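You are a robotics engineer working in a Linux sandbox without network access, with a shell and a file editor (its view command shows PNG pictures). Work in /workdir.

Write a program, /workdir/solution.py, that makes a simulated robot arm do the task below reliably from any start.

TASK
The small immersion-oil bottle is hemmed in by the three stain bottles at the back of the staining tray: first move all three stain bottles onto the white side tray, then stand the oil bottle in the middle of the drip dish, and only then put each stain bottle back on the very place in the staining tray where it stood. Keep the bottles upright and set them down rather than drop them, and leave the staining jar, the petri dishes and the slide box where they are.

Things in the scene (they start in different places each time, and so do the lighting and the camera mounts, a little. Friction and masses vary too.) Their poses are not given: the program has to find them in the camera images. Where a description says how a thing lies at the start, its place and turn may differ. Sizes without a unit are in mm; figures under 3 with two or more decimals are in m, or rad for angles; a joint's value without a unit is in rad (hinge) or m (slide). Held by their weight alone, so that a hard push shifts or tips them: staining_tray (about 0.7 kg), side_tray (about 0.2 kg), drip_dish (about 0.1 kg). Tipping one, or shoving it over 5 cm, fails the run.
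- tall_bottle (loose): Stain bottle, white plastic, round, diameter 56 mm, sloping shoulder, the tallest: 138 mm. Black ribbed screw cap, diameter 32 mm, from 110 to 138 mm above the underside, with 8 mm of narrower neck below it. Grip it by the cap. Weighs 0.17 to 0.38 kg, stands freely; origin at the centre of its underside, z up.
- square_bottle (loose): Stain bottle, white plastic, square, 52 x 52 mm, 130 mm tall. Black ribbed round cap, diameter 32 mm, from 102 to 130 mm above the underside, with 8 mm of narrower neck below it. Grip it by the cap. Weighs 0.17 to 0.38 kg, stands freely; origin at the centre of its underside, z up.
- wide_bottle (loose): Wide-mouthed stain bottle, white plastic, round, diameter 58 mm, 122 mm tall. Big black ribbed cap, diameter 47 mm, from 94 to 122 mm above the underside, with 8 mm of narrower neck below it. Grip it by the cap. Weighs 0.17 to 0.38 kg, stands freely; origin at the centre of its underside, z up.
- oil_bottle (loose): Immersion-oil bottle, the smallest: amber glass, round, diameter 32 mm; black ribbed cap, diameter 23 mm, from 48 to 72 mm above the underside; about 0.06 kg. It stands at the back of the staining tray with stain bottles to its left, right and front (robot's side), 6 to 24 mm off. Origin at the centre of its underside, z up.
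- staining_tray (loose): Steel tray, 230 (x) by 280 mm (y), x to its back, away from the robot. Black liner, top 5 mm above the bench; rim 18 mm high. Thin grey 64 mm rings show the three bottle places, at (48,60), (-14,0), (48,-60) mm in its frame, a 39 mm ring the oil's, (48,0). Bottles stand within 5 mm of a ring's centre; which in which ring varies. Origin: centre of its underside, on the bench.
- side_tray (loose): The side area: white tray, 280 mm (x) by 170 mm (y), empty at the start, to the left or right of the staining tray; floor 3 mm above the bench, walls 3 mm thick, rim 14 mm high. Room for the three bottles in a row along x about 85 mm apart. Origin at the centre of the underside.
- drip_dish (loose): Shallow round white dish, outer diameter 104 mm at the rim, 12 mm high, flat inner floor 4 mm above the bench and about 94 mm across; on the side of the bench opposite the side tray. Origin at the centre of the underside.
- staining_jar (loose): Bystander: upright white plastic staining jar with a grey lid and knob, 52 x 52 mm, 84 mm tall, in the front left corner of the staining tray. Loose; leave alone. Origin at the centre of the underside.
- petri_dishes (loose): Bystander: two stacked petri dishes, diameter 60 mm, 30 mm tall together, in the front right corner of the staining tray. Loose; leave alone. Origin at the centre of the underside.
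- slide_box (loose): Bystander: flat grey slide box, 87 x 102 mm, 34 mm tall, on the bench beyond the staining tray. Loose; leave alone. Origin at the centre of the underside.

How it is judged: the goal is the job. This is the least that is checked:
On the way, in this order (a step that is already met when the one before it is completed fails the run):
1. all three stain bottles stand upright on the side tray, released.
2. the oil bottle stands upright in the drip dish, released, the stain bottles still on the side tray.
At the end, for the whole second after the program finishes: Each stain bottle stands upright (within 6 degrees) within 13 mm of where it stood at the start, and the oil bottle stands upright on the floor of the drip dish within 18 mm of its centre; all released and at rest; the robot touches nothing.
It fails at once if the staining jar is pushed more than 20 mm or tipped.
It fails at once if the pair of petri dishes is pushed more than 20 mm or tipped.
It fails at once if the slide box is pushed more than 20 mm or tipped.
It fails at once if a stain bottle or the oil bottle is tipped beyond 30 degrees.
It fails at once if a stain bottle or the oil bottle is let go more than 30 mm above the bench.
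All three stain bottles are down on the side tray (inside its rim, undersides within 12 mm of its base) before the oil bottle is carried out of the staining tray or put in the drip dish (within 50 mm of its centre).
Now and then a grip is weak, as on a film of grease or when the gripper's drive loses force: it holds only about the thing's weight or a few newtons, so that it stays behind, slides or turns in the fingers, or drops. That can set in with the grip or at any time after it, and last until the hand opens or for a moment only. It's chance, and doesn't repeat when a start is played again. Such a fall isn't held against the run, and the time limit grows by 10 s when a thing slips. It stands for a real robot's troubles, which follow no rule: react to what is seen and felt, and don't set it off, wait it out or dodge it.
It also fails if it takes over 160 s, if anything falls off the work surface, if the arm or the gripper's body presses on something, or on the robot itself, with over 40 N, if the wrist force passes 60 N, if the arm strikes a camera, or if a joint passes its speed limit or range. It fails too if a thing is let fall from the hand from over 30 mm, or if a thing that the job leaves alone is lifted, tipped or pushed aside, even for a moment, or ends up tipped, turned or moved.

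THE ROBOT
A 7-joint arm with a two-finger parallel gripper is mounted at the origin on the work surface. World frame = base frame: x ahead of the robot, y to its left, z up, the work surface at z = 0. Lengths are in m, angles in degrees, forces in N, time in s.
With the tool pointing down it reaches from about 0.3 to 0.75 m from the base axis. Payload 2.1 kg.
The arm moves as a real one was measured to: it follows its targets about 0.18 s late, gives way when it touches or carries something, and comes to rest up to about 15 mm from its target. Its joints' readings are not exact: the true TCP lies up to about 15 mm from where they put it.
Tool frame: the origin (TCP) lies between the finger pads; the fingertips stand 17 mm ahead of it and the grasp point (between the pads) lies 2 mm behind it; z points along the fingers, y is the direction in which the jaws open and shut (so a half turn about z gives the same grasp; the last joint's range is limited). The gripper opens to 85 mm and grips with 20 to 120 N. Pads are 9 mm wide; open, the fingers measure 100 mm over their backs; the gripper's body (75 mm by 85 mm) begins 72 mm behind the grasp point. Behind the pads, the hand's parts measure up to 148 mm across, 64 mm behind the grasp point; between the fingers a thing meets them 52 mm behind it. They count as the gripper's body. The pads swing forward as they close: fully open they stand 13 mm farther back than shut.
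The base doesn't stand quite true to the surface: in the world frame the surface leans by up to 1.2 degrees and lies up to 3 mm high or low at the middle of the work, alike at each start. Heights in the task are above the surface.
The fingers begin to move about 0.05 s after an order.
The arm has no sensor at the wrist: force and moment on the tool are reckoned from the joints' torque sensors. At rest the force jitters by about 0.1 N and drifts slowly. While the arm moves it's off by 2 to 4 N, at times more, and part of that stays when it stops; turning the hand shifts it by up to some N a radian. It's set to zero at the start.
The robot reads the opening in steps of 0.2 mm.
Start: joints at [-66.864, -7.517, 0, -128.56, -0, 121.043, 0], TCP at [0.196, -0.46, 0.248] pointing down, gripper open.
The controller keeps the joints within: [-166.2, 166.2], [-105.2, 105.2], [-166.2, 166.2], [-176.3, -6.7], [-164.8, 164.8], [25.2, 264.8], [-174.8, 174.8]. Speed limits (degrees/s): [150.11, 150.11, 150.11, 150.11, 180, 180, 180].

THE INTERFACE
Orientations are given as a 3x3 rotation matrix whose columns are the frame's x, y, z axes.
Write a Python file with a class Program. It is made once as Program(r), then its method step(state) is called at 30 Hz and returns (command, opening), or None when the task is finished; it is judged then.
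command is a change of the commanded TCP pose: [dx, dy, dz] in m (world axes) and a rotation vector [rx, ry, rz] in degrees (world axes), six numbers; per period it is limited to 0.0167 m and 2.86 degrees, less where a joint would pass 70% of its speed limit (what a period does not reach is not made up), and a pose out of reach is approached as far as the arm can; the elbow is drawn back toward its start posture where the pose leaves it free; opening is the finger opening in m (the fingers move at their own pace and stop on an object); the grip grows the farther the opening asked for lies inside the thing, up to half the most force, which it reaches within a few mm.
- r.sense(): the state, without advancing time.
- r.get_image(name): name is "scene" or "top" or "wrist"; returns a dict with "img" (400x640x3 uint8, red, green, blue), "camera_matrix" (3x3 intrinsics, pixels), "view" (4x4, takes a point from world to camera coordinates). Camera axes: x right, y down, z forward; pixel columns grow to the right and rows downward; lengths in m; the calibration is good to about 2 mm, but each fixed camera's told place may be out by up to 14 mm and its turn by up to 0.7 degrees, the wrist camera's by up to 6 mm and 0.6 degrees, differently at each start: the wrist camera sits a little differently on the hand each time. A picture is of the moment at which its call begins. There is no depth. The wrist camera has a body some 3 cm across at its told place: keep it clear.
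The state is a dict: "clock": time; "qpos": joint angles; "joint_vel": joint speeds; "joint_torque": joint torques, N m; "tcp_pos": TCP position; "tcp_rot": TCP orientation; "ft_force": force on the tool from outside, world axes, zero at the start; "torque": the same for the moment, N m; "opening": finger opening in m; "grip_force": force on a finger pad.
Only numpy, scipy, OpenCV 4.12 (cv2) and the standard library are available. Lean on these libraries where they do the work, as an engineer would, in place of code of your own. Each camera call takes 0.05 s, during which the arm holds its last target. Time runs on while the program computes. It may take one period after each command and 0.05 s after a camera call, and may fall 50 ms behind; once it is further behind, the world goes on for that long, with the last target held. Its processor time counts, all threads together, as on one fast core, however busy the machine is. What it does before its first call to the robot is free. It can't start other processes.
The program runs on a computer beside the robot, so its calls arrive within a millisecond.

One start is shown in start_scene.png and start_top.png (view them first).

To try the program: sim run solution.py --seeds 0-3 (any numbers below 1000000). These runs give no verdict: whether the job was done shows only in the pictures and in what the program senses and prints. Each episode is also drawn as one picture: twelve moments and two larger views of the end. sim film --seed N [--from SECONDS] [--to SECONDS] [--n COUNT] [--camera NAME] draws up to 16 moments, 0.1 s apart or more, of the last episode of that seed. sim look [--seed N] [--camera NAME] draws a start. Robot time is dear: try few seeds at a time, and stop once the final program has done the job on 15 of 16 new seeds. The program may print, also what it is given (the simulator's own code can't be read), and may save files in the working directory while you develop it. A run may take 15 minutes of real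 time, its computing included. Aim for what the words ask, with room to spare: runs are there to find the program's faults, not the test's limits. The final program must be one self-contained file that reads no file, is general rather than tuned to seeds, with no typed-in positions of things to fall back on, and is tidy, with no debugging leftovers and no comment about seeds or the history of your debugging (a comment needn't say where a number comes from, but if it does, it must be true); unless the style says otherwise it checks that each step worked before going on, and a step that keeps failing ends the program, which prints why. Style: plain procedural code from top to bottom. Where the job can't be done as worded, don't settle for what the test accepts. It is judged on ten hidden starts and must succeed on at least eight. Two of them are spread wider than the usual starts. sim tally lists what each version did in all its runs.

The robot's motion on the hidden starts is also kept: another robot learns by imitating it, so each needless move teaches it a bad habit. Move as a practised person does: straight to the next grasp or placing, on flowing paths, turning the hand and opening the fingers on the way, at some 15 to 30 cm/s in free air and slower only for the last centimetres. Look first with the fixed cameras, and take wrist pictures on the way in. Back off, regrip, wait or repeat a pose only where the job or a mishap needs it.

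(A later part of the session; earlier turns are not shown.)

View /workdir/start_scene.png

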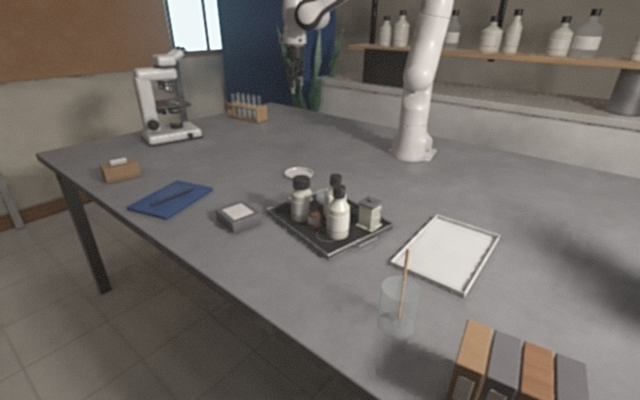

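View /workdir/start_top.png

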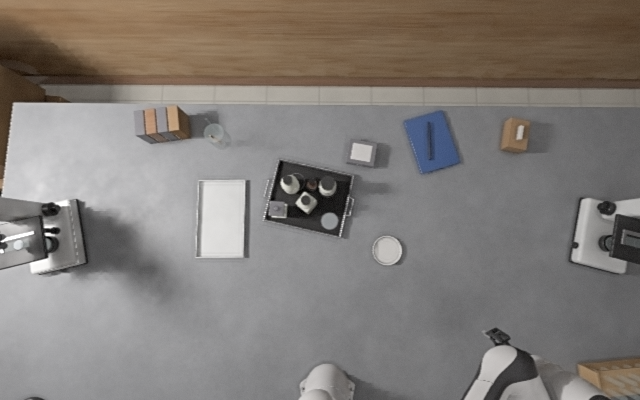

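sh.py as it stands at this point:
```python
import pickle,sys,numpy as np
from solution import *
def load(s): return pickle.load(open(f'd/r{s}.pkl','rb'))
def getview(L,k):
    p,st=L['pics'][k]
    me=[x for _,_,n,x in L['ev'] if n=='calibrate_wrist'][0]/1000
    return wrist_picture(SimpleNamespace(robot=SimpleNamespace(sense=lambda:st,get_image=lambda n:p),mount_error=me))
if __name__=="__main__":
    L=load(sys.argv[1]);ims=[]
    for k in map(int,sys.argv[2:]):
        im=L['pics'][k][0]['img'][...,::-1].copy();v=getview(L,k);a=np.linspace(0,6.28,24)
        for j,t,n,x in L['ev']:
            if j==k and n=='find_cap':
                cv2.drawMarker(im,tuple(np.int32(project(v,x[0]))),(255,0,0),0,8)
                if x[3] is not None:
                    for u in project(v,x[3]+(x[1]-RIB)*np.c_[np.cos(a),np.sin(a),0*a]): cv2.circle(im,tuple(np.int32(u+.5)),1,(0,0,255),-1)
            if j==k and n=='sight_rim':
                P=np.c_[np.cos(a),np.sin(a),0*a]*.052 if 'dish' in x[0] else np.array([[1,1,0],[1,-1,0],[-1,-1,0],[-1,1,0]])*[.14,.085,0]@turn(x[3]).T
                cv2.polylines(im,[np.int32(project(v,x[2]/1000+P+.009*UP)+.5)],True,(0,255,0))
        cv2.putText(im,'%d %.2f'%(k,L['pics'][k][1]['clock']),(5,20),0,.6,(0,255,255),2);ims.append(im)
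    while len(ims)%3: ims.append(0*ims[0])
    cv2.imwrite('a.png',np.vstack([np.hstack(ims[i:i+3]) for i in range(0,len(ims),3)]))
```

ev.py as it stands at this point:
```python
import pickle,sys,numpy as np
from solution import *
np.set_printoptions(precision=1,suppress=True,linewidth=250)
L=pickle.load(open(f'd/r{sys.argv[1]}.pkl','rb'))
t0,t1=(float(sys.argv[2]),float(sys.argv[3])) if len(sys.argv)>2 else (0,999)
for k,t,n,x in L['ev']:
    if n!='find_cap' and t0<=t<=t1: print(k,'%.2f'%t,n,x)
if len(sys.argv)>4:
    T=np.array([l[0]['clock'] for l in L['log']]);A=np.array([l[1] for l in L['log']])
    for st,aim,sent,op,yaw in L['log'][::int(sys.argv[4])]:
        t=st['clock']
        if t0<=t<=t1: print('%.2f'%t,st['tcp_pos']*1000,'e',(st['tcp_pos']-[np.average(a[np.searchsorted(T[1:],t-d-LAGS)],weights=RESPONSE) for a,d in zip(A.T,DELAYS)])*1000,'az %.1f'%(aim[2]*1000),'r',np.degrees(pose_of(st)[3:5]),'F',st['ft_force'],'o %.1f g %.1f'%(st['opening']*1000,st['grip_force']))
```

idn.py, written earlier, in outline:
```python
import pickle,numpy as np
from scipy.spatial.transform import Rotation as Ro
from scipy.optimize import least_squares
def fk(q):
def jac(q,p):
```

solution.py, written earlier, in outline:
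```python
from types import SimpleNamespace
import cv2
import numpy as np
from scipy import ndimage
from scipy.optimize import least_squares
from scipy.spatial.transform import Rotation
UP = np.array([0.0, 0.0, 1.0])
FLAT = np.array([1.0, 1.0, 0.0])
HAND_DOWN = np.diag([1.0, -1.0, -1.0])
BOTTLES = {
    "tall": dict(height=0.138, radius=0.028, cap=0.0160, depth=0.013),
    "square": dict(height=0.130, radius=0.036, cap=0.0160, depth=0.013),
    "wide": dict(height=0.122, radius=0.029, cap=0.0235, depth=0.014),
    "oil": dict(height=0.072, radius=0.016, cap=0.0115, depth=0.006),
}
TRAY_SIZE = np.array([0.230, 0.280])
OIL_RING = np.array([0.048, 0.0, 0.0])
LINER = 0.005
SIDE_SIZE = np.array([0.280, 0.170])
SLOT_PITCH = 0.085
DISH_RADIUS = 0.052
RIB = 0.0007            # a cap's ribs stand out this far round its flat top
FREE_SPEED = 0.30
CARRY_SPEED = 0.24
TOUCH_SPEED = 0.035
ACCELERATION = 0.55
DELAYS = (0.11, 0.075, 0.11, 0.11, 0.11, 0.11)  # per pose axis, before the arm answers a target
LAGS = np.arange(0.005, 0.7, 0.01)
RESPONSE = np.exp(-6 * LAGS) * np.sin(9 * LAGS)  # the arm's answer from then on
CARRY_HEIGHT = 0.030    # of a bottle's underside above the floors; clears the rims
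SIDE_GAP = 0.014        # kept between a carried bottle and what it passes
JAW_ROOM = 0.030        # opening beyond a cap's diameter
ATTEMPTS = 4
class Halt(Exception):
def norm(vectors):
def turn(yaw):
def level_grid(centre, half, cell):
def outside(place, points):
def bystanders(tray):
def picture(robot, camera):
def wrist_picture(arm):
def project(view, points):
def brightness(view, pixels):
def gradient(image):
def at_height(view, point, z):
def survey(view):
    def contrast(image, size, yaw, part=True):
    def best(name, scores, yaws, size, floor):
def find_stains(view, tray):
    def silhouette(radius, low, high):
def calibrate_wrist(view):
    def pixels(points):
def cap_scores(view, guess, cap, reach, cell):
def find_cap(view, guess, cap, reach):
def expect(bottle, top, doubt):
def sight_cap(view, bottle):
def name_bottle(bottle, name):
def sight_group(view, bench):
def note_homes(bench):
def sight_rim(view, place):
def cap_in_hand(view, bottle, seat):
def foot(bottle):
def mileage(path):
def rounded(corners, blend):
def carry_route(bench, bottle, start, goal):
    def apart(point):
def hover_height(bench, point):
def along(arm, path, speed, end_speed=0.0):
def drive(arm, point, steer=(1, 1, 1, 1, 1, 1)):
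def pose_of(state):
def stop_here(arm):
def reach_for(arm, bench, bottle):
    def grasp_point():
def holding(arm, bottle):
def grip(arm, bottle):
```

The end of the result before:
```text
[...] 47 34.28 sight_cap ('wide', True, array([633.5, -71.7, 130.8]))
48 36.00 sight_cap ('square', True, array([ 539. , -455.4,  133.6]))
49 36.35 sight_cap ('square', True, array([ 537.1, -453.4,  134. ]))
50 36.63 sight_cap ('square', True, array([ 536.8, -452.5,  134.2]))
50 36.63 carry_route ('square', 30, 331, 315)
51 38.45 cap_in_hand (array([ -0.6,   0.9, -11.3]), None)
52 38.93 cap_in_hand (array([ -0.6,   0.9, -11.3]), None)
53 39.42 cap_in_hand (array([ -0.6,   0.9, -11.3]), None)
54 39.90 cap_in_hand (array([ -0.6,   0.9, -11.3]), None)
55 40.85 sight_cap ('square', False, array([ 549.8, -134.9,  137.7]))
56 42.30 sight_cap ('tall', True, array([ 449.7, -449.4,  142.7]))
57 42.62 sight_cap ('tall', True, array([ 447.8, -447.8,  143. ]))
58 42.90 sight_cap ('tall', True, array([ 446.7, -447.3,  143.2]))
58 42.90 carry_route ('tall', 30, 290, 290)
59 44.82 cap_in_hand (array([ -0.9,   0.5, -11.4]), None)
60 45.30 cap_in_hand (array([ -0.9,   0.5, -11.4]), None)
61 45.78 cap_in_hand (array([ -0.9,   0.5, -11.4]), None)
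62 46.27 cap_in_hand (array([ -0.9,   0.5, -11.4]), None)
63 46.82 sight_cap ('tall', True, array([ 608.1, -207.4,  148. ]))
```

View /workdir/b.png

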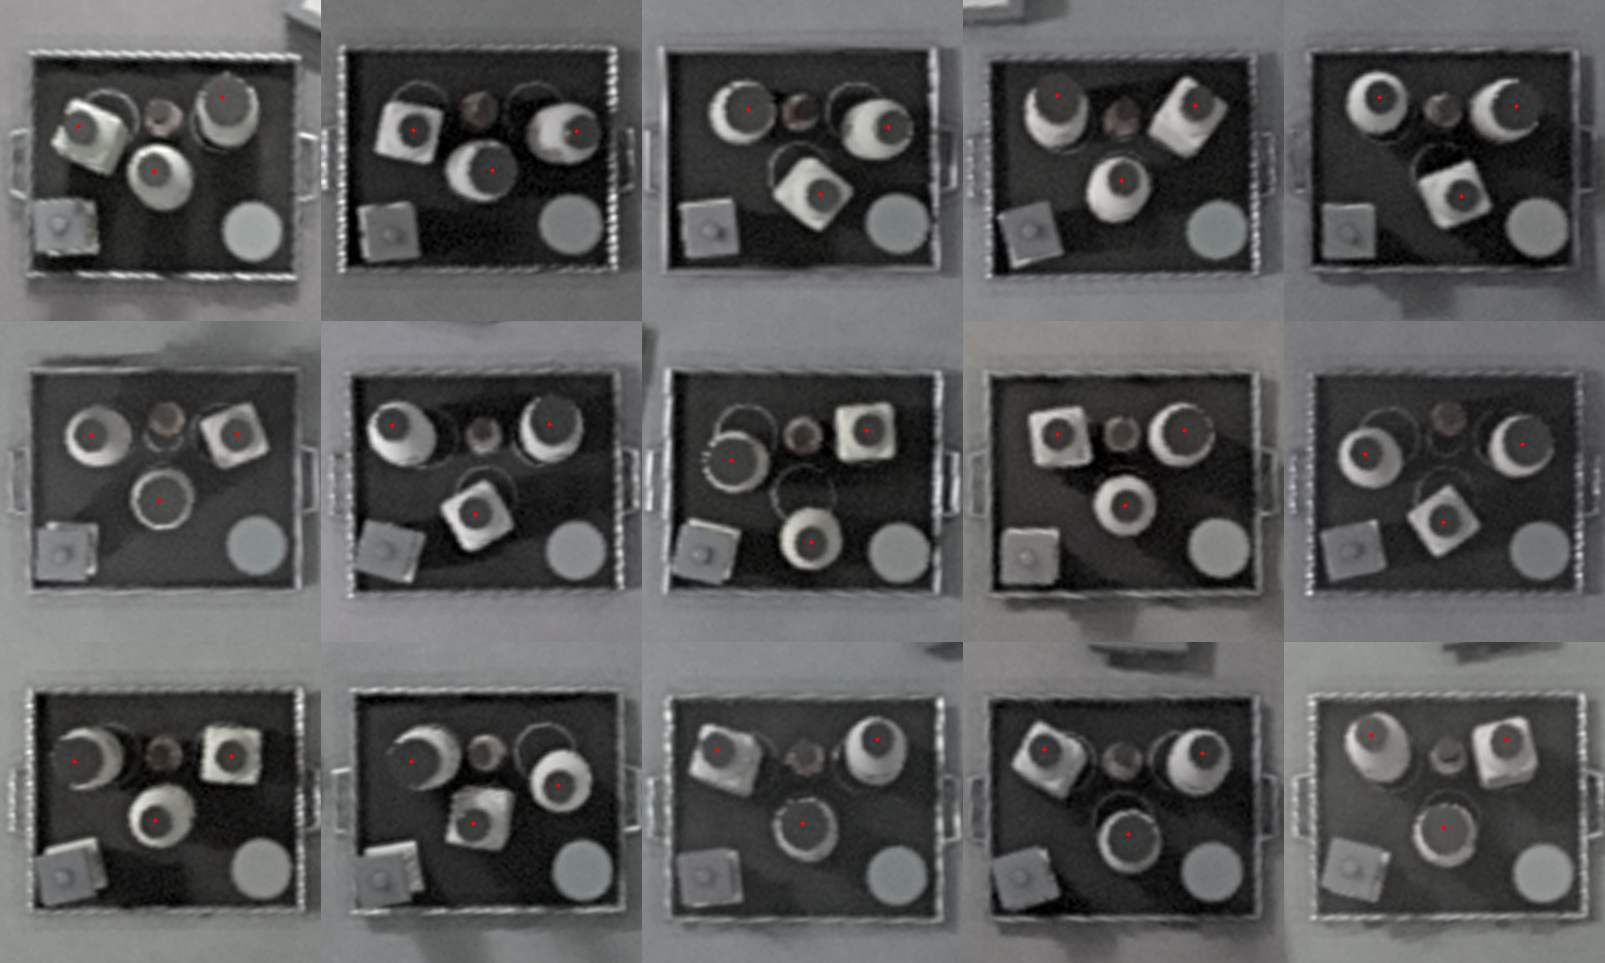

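```bash
cd /workdir; python3 sh.py 0 5 7 10 20 24 35 38 55 66; python3 ev.py 0 15.2 20.3 2 | grep ' e '
```

View /workdir/a.png

```text
15.25 [ 609.1 -144.1  185.1] e [-5.1  1.6  0.8] az 183.1 r [0.8 0.2] F [-6.6 -1.6 -0.3] o 76.9 g 0.0
15.32 [ 612.6 -128.3  184.7] e [-6.   2.5  0.5] az 180.9 r [0.7 0.2] F [-7.2 -3.9 -0.7] o 76.9 g 0.0
15.38 [ 615.9 -112.8  184.9] e [-6.7  2.3  0.8] az 176.5 r [0.6 0.2] F [-8.2 -4.  -1.1] o 76.9 g 0.0
15.50 [620.9 -87.6 184.7] e [-8.8  1.3  2.1] az 162.8 r [0.3 0.1] F [-8.  -1.9 -0.3] o 76.9 g 0.0
15.57 [622.9 -77.5 183.5] e [-10.1   1.7   3.2] az 150.9 r [0.1 0. ] F [-7.3 -2.4 -0.4] o 76.9 g 0.0
15.63 [625.  -71.1 180.1] e [-10.2   2.3   2.8] az 140.4 r [ 0.  -0.1] F [-6.2 -1.9  0.4] o 76.9 g 0.0
15.70 [627.6 -67.3 172.9] e [-9.3  2.5  2.5] az 131.9 r [-0.  -0.1] F [-5.9 -0.9  1.1] o 76.9 g 0.0
15.82 [631.4 -65.5 152.9] e [-7.6  2.9  2.2] az 121.5 r [ 0.  -0.1] F [-7.2 -1.7 -1.2] o 76.9 g 0.0
15.88 [632.4 -66.3 140.9] e [-7.   2.7  1.6] az 117.3 r [0.1 0.1] F [-7.9 -1.4 -1. ] o 76.9 g 0.0
15.95 [633.2 -67.7 130.5] e [-6.3  2.3 -0.1] az 113.8 r [0.2 0.3] F [-7.5 -1.  -1. ] o 76.9 g 0.0
16.02 [634.  -69.2 121.7] e [-5.3  1.7 -1.6] az 112.2 r [0.2 0.3] F [-7.5 -1.6 -1.2] o 76.9 g 0.0
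16.08 [634.8 -70.2 115.2] e [-4.4  1.2 -2.1] az 111.9 r [0.2 0.3] F [-7.1 -1.7 -1.3] o 76.9 g 0.0
16.15 [635.4 -70.7 111. ] e [-3.7  1.1 -2.1] az 111.9 r [0.1 0.3] F [-7.7 -1.9 -1.6] o 76.9 g 0.0
16.22 [635.8 -70.8 109.2] e [-3.1  1.2 -1.3] az 111.9 r [0.1 0.2] F [-7.6 -1.9 -1. ] o 76.9 g 0.0
16.28 [636.3 -70.6 109.2] e [-2.6  1.4 -0.3] az 111.9 r [0.  0.1] F [-8.1 -1.6 -0.4] o 76.9 g 0.0
16.35 [636.9 -70.4 109.6] e [-2.   1.6  0.1] az 111.9 r [-0.   0.1] F [-8.1 -1.9 -0.1] o 76.9 g 0.0
16.42 [637.4 -70.4 110. ] e [-1.5  1.6 -0.1] az 111.9 r [-0.1  0. ] F [-8.1 -2.1 -0.5] o 76.9 g 0.0
16.48 [637.8 -70.6 110.3] e [-1.1  1.5 -0.5] az 111.9 r [-0.2 -0. ] F [-7.6 -1.9 -0.6] o 75.6 g 0.0
16.55 [638.1 -70.9 110.6] e [-0.8  1.1 -0.8] az 111.9 r [-0.2 -0.1] F [-7.6 -1.4 -0.7] o 66.1 g 0.0
16.62 [638.3 -71.4 110.7] e [-0.6  0.6 -1. ] az 111.9 r [-0.3 -0.1] F [-7.6 -1.7 -0.7] o 56.1 g 0.0
16.68 [638.4 -71.9 110.9] e [-0.4  0.2 -0.9] az 111.9 r [-0.3 -0.1] F [-9.4  1.2  9.4] o 46.2 g 19.1
16.75 [639.5 -71.9 112. ] e [0.6 0.2 0.1] az 112.6 r [-0.4 -0.2] F [-7.5 -0.9 -3. ] o 44.9 g 61.8
16.82 [639.3 -72.1 111.6] e [ 0.4 -0.1 -0.3] az 114.8 r [-0.4 -0.2] F [-7.8 -1.5 -3.9] o 44.9 g 61.8
16.88 [639.3 -72.1 111.4] e [ 0.4 -0.1 -0.5] az 119.7 r [-0.5 -0.2] F [-7.3 -1.3 -0.5] o 44.9 g 62.2
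16.95 [639.4 -72.1 111.5] e [ 0.3 -0.1 -0.8] az 127.0 r [-0.5 -0.2] F [-7.7 -1.6 -3.4] o 44.9 g 62.1
17.02 [639.7 -72.3 111.7] e [ 0.4 -0.4 -1.9] az 134.8 r [-0.5 -0.2] F [-7.8 -1.6 -3.9] o 44.9 g 62.1
17.08 [640.5 -72.7 113.1] e [ 1.1 -0.9 -3.7] az 139.4 r [-0.5 -0.3] F [-7.5 -1.3 -3.5] o 44.9 g 62.1
17.15 [641.3 -73.4 116.2] e [ 1.9 -1.5 -6.1] az 141.5 r [-0.6 -0.3] F [-7.6 -1.7 -4. ] o 44.9 g 62.1
17.27 [640.5 -75.6 125.2] e [ 3.  -2.5 -9.4] az 142.0 r [-0.8 -0.2] F [-7.3 -2.5 -4.4] o 44.9 g 62.1
17.33 [639.5 -77.4 131.1] e [ 5.2 -2.8 -9.2] az 142.0 r [-0.9 -0.2] F [-6.7 -2.5 -3.8] o 44.9 g 62.1
17.40 [636.8 -80.1 136. ] e [ 6.7 -3.1 -7.4] az 142.0 r [-1.  -0.2] F [-5.9 -2.8 -3.1] o 44.9 g 62.1
17.47 [630.  -84.2 139.3] e [ 8.3 -2.9 -5.2] az 142.0 r [-1.1 -0.1] F [-6.3 -4.  -3.4] o 44.9 g 62.1
17.53 [618.8 -90.  141.3] e [ 9.3 -2.  -3. ] az 141.9 r [-1.1  0.3] F [-6.9 -3.  -4.9] o 44.9 g 62.0
17.60 [605.2 -98.1 142.5] e [ 9.6 -1.2 -1. ] az 141.8 r [-1.   0.8] F [-8.  -1.5 -5.5] o 44.9 g 62.0
17.72 [ 582.  -117.5  144.1] e [10.2 -1.8  1.7] az 141.8 r [-0.8  1.1] F [-8.6 -0.  -3.4] o 44.9 g 62.0
17.78 [ 571.3 -129.9  144.7] e [ 9.2 -1.6  2.7] az 141.6 r [-0.6  1.1] F [-9.1 -2.  -2.3] o 44.9 g 62.0
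17.85 [ 563.4 -141.3  145.2] e [ 6.9 -2.2  3.3] az 141.5 r [-0.6  1. ] F [-9.1  0.5 -3.7] o 44.9 g 62.0
17.92 [ 559.1 -154.2  145.5] e [ 3.8 -1.4  3.7] az 141.5 r [-0.5  0.9] F [-6.7 -1.  -2.8] o 44.9 g 62.0
17.98 [ 556.6 -168.4  145.7] e [-1.6  1.6  4. ] az 141.4 r [-0.4  0.6] F [-7.6 -2.6 -2.2] o 44.9 g 61.9
18.05 [ 555.5 -182.7  146.1] e [-8.8  4.   4.5] az 141.3 r [-0.3  0.4] F [-7.4 -1.8 -2.1] o 44.9 g 61.9
18.17 [ 562.8 -207.7  147.4] e [-16.1   6.6   5.9] az 141.3 r [-0.4 -0.4] F [-7.8 -1.8 -3.9] o 44.9 g 61.9
18.23 [ 570.7 -221.3  147.6] e [-17.2   7.1   6.2] az 141.2 r [-0.5 -0.8] F [-8.4 -4.5 -2.9] o 44.9 g 61.9
18.30 [ 578.3 -232.9  146.8] e [-17.4   6.9   5.5] az 141.1 r [-0.5 -0.9] F [-7.  -2.4 -3.4] o 44.9 g 61.9
18.37 [ 587.  -245.6  146. ] e [-15.8   7.4   4.8] az 141.0 r [-0.5 -0.8] F [-8.3 -2.9 -3. ] o 44.9 g 61.9
18.43 [ 596.7 -260.5  145.4] e [-13.8   7.3   4.2] az 141.0 r [-0.4 -0.6] F [-7.4 -2.7 -1.8] o 44.9 g 61.9
18.50 [ 606.  -276.9  144.4] e [-12.4   6.9   3.3] az 140.9 r [-0.3 -0.4] F [-6.9 -2.3 -1.9] o 44.9 g 61.9
18.62 [ 619.6 -306.9  142.1] e [-10.1   5.4   1. ] az 140.9 r [-0.2 -0.1] F [-7.8 -1.9 -3.8] o 44.9 g 61.9
18.68 [ 625.5 -323.5  140.4] e [-8.8  3.6 -0.6] az 140.9 r [-0.2  0.1] F [-7.6 -2.5 -2.8] o 44.9 g 61.9
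18.75 [ 629.5 -338.   138.5] e [-7.7  2.1 -2.5] az 140.8 r [-0.1  0.2] F [-8.2 -1.7 -4.6] o 44.9 g 61.9
18.82 [ 632.5 -353.4  137.6] e [-6.2  1.5 -3.3] az 140.8 r [-0.   0.4] F [-7.2 -1.2 -4. ] o 44.9 g 61.9
18.88 [ 634.4 -370.1  137.7] e [-4.7  1.8 -3.2] az 140.8 r [0.  0.5] F [-5.2 -3.1 -3.5] o 44.9 g 61.9
18.95 [ 634.6 -387.5  138.2] e [-3.4  1.9 -2.6] az 140.8 r [0.  0.5] F [-5.3 -3.4 -4. ] o 44.9 g 61.9
19.02 [ 633.1 -404.5  138.7] e [-2.5  2.  -2.1] az 140.4 r [0.1 0.5] F [-6.5 -3.9 -3.3] o 44.9 g 61.9
19.13 [ 628.  -430.6  139. ] e [-0.8 -0.2 -1.8] az 135.5 r [0.1 0.5] F [-6.6 -3.2 -3.1] o 44.9 g 61.9
19.20 [ 625.1 -441.6  138.6] e [ 0.6 -2.2 -2.1] az 128.7 r [0.2 0.4] F [-8.  -2.5 -2.9] o 44.9 g 61.9
19.27 [ 623.  -449.5  137.3] e [ 1.8 -4.1 -3. ] az 122.0 r [0.2 0.3] F [-7.4 -2.5 -2.5] o 44.9 g 61.9
19.33 [ 621.5 -454.5  134.3] e [ 3.1 -5.  -3.8] az 117.7 r [0.2 0.3] F [-8.4 -3.4 -2.8] o 44.9 g 61.9
19.40 [ 619.8 -456.   129.5] e [ 3.4 -4.8 -3.9] az 115.6 r [0.3 0.5] F [-8.8 -3.7 -3.9] o 44.9 g 61.9
19.47 [ 619.5 -455.6  124.3] e [ 4.  -3.9 -2.8] az 113.3 r [0.5 0.7] F [-7.8 -2.5 -3.7] o 44.9 g 61.9
19.53 [ 620.9 -454.7  119.9] e [ 5.6 -3.6 -0.9] az 111.0 r [0.5 0.6] F [-6.7 -1.8 -3.3] o 44.9 g 61.9
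19.60 [ 622.9 -454.1  116.5] e [ 7.4 -3.9  0.6] az 108.6 r [0.5 0.4] F [-5.9 -1.2 -3. ] o 44.9 g 61.9
19.67 [ 624.3 -453.8  113.8] e [ 8.4 -4.4  1.2] az 106.3 r [0.4 0.1] F [-6.5 -0.9 -2.2] o 44.9 g 61.9
19.73 [ 625.  -453.8  111.2] e [ 8.8 -5.1  1. ] az 104.0 r [ 0.3 -0. ] F [-6.5 -1.3 -1.5] o 44.9 g 61.9
19.80 [ 625.7 -454.   109.4] e [ 9.3 -5.5  1.1] az 101.6 r [ 0.2 -0.3] F [-7.1 -1.6  0.7] o 44.9 g 62.4
19.87 [ 626.  -453.8  109.4] e [ 9.5 -5.5  2.9] az 99.3 r [ 0.1 -0.4] F [-7.  -1.6  2.5] o 44.9 g 62.4
19.93 [ 625.6 -453.7  109.3] e [ 9.1 -5.4  4.9] az 109.3 r [-0.  -0.5] F [-6.7 -1.3  3.2] o 44.9 g 62.5
20.00 [ 624.8 -453.2  108.7] e [ 8.3 -4.7  6.5] az 109.3 r [-0.  -0.6] F [-7.5 -1.2  0. ] o 51.0 g 0.2
20.12 [ 624.8 -453.1  108.5] e [ 4.2 -1.5  5.1] az 110.6 r [-0.  -0.5] F [-6.9 -1.4  0.8] o 68.4 g 0.0
20.18 [ 624.8 -453.1  108.5] e [1.2 0.3 2.6] az 114.2 r [-0.  -0.6] F [-6.7 -1.4  0.7] o 76.6 g 0.0
20.25 [ 624.8 -453.1  108.5] e [-1.2  1.2 -0. ] az 120.4 r [-0.  -0.6] F [-6.8 -1.4  0.2] o 76.9 g 0.0
```

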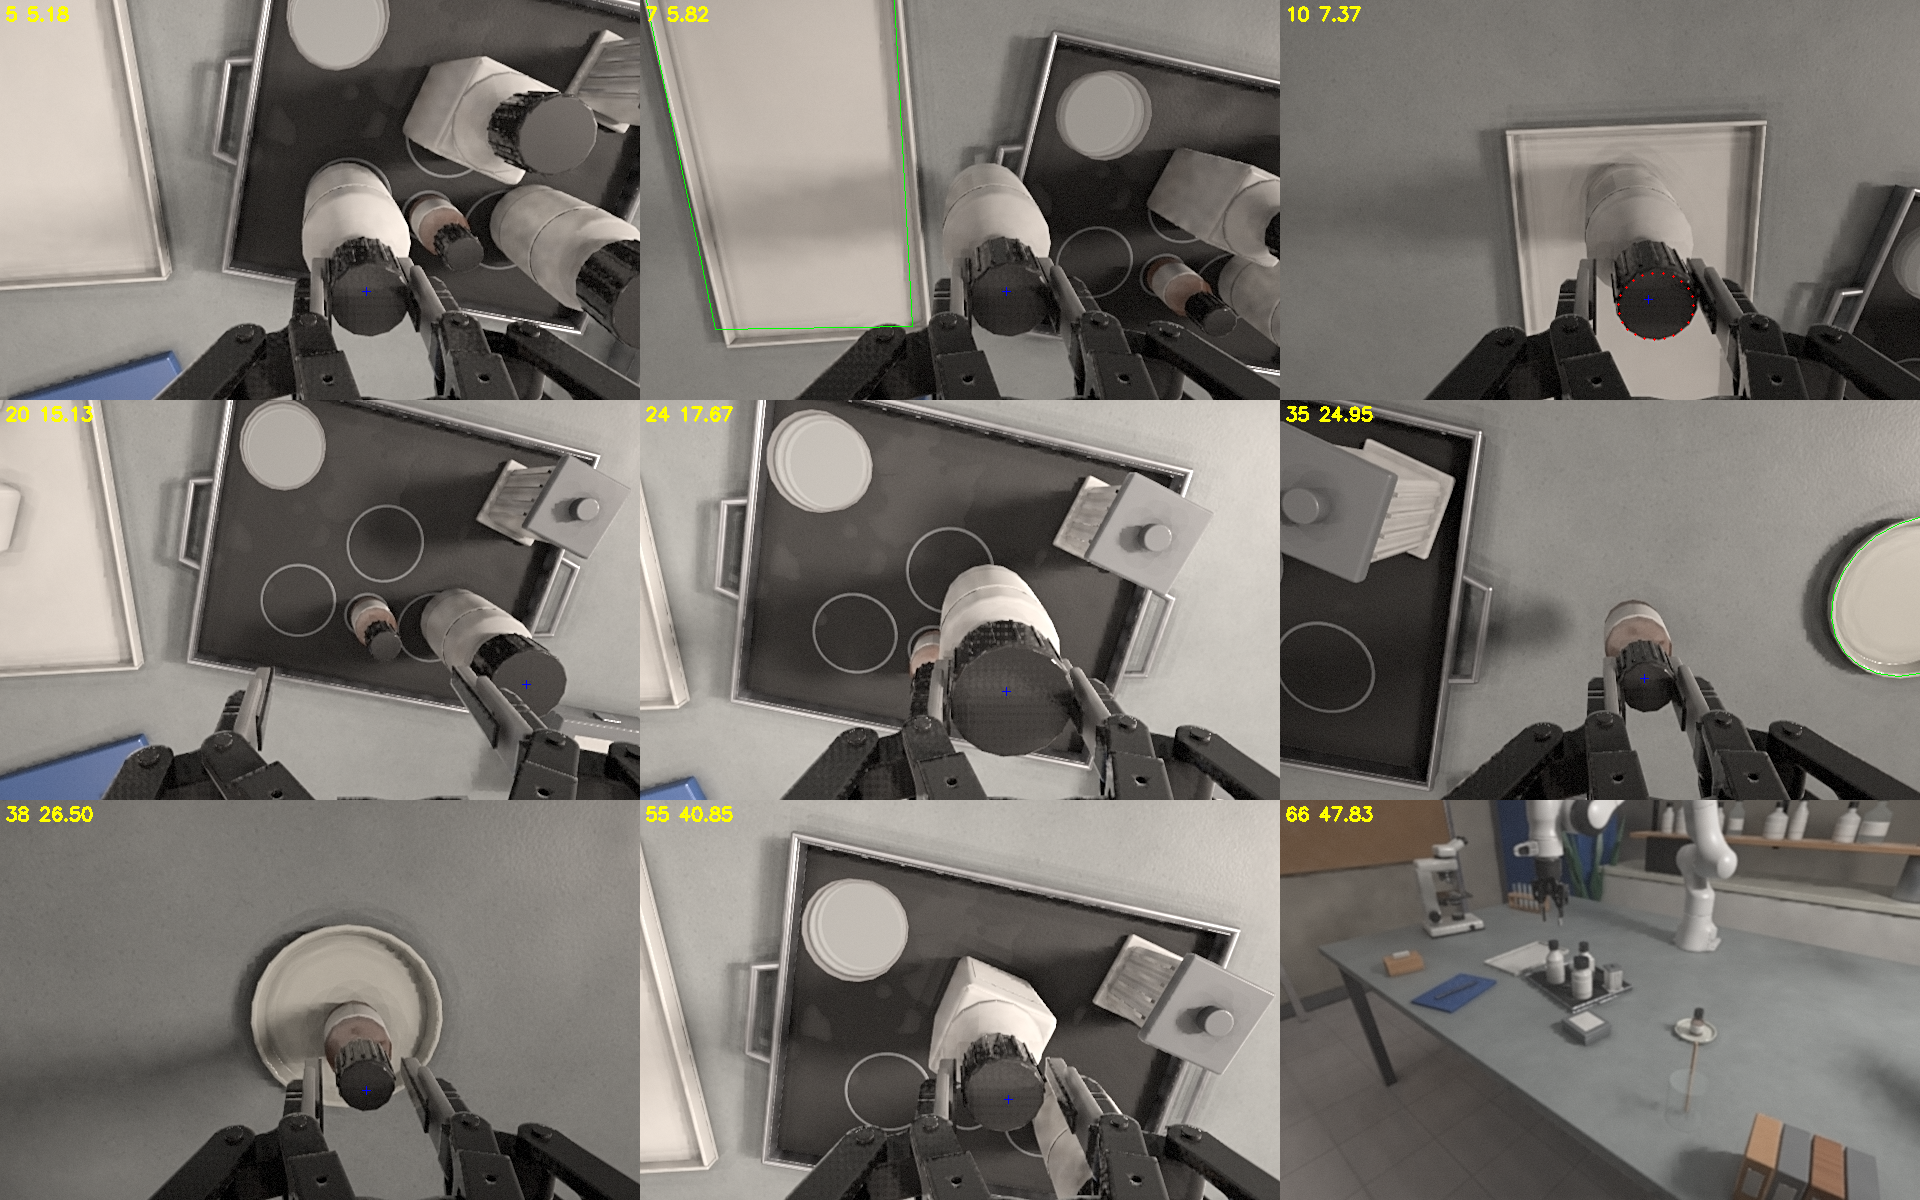

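```bash
cd /workdir; cat > idn4.py <<'E'
from idn import *
import sys
from solution import pose_of
from scipy.signal import lfilter
h=.02;D=[]
for k in sys.argv[1:]:
    L=pickle.load(open(f'd/r{k}.pkl','rb'))['log'];t=np.array([l[0]['clock'] for l in L]);tt=np.arange(t[0],t[-1],h)
    I=lambda A:np.array([np.interp(tt,t,a) for a in np.array(A).T]).T
    q=np.radians(I([l[0]['qpos'] for l in L]));P=I([pose_of(l[0]) for l in L]);S=np.array([l[2] for l in L])
    J=np.array([jac(a,p[:3]) for a,p in zip(q,P)]);from scipy.ndimage import gaussian_filter1d as gf
    qd=gf(q,1.5,axis=0,order=1)/h;qdd=gf(qd,1.5,axis=0,order=1)/h;g=I([[l[0]['grip_force']>20] for l in L])[:,0]
    D.append((t,tt,P,S,J,qd,qdd,g))
for d in(.02,.06,.1,.14):
  for v0 in(.005,.02):
    A=[];B=[]
    for t,tt,P,S,J,qd,qdd,g in D:
        e=np.array([np.interp(tt-d-1/60,t,a) for a in S.T]).T-P;m=tt>3.2;W=np.array([1,1,1,.3,.3,.3])
        G=np.zeros((len(tt),6,1));G[:,2,0]=g
        X=np.concatenate([J*np.tanh(qd/v0)[:,None],J*qd[:,None],J*qdd[:,None],G],2)
        A.append((X*W[:,None])[m]);B.append((e*W)[m])
    A=np.concatenate(A);B=np.concatenate(B);x=np.linalg.lstsq(A.reshape(-1,22),B.ravel(),rcond=None)[0]
    print(d,v0,'rms',(A@x-B).std(0)*1000,'\n  fr deg',np.degrees(x[:7]),'lag',x[7:14]+d,'in',x[14:21]*100,x[21]*1000)
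E
python3 idn4.py 0
```

```text
0.02 0.005 rms [5.303 6.359 5.205 3.137 2.423 2.166] 
  fr deg [0.067 0.171 0.188 0.247 1.582 0.573 1.293] lag [0.175 0.238 0.163 0.243 0.137 0.237 0.209] in [1.534 2.126 1.573 1.821 0.835 1.831 1.022] 5.257153999276272
0.02 0.02 rms [5.313 6.501 5.227 3.394 2.533 2.178] 
  fr deg [-0.014  0.15   0.103  0.22   1.863  0.607  1.222] lag [0.18  0.24  0.176 0.244 0.068 0.233 0.211] in [1.558 2.139 1.61  1.834 0.979 1.832 1.092] 5.266663275405679
0.06 0.005 rms [4.915 6.008 4.734 3.062 2.249 2.134] 
  fr deg [0.004 0.137 0.159 0.22  1.603 0.551 1.257] lag [0.183 0.251 0.165 0.254 0.136 0.247 0.213] in [1.201 1.633 0.944 1.307 0.012 1.386 0.525] 5.251943972219003
0.06 0.02 rms [4.927 6.128 4.729 3.327 2.364 2.136] 
  fr deg [-0.09   0.117  0.062  0.197  1.917  0.587  1.182] lag [0.189 0.252 0.18  0.255 0.057 0.243 0.215] in [1.223 1.644 0.981 1.318 0.157 1.387 0.592] 5.259791289968472
0.1 0.005 rms [4.695 5.957 4.523 3.029 2.153 2.138] 
  fr deg [-0.038  0.104  0.146  0.2    1.63   0.536  1.235] lag [0.187 0.26  0.169 0.262 0.134 0.254 0.216] in [ 0.849  1.147  0.378  0.806 -0.617  0.949  0.061] 5.316479911421762
0.1 0.02 rms [4.711 6.052 4.497 3.297 2.266 2.131] 
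  fr deg [-0.139  0.083  0.043  0.179  1.988  0.572  1.164] lag [0.194 0.262 0.185 0.263 0.044 0.25  0.218] in [ 0.869  1.157  0.414  0.817 -0.476  0.949  0.124] 5.321740196170104
0.14 0.005 rms [4.603 6.007 4.456 3.025 2.127 2.165] 
  fr deg [-0.059  0.075  0.147  0.187  1.648  0.521  1.228] lag [0.189 0.267 0.174 0.267 0.134 0.259 0.218] in [ 0.525  0.703  0.051  0.368 -1.075  0.541 -0.304] 5.417570481053697
0.14 0.02 rms [4.623 6.087 4.416 3.291 2.233 2.149] 
  fr deg [-0.162  0.055  0.047  0.167  2.044  0.561  1.17 ] lag [0.196 0.268 0.189 0.267 0.035 0.255 0.219] in [ 0.543  0.712  0.087  0.376 -0.94   0.541 -0.244] 5.418435668555561
```

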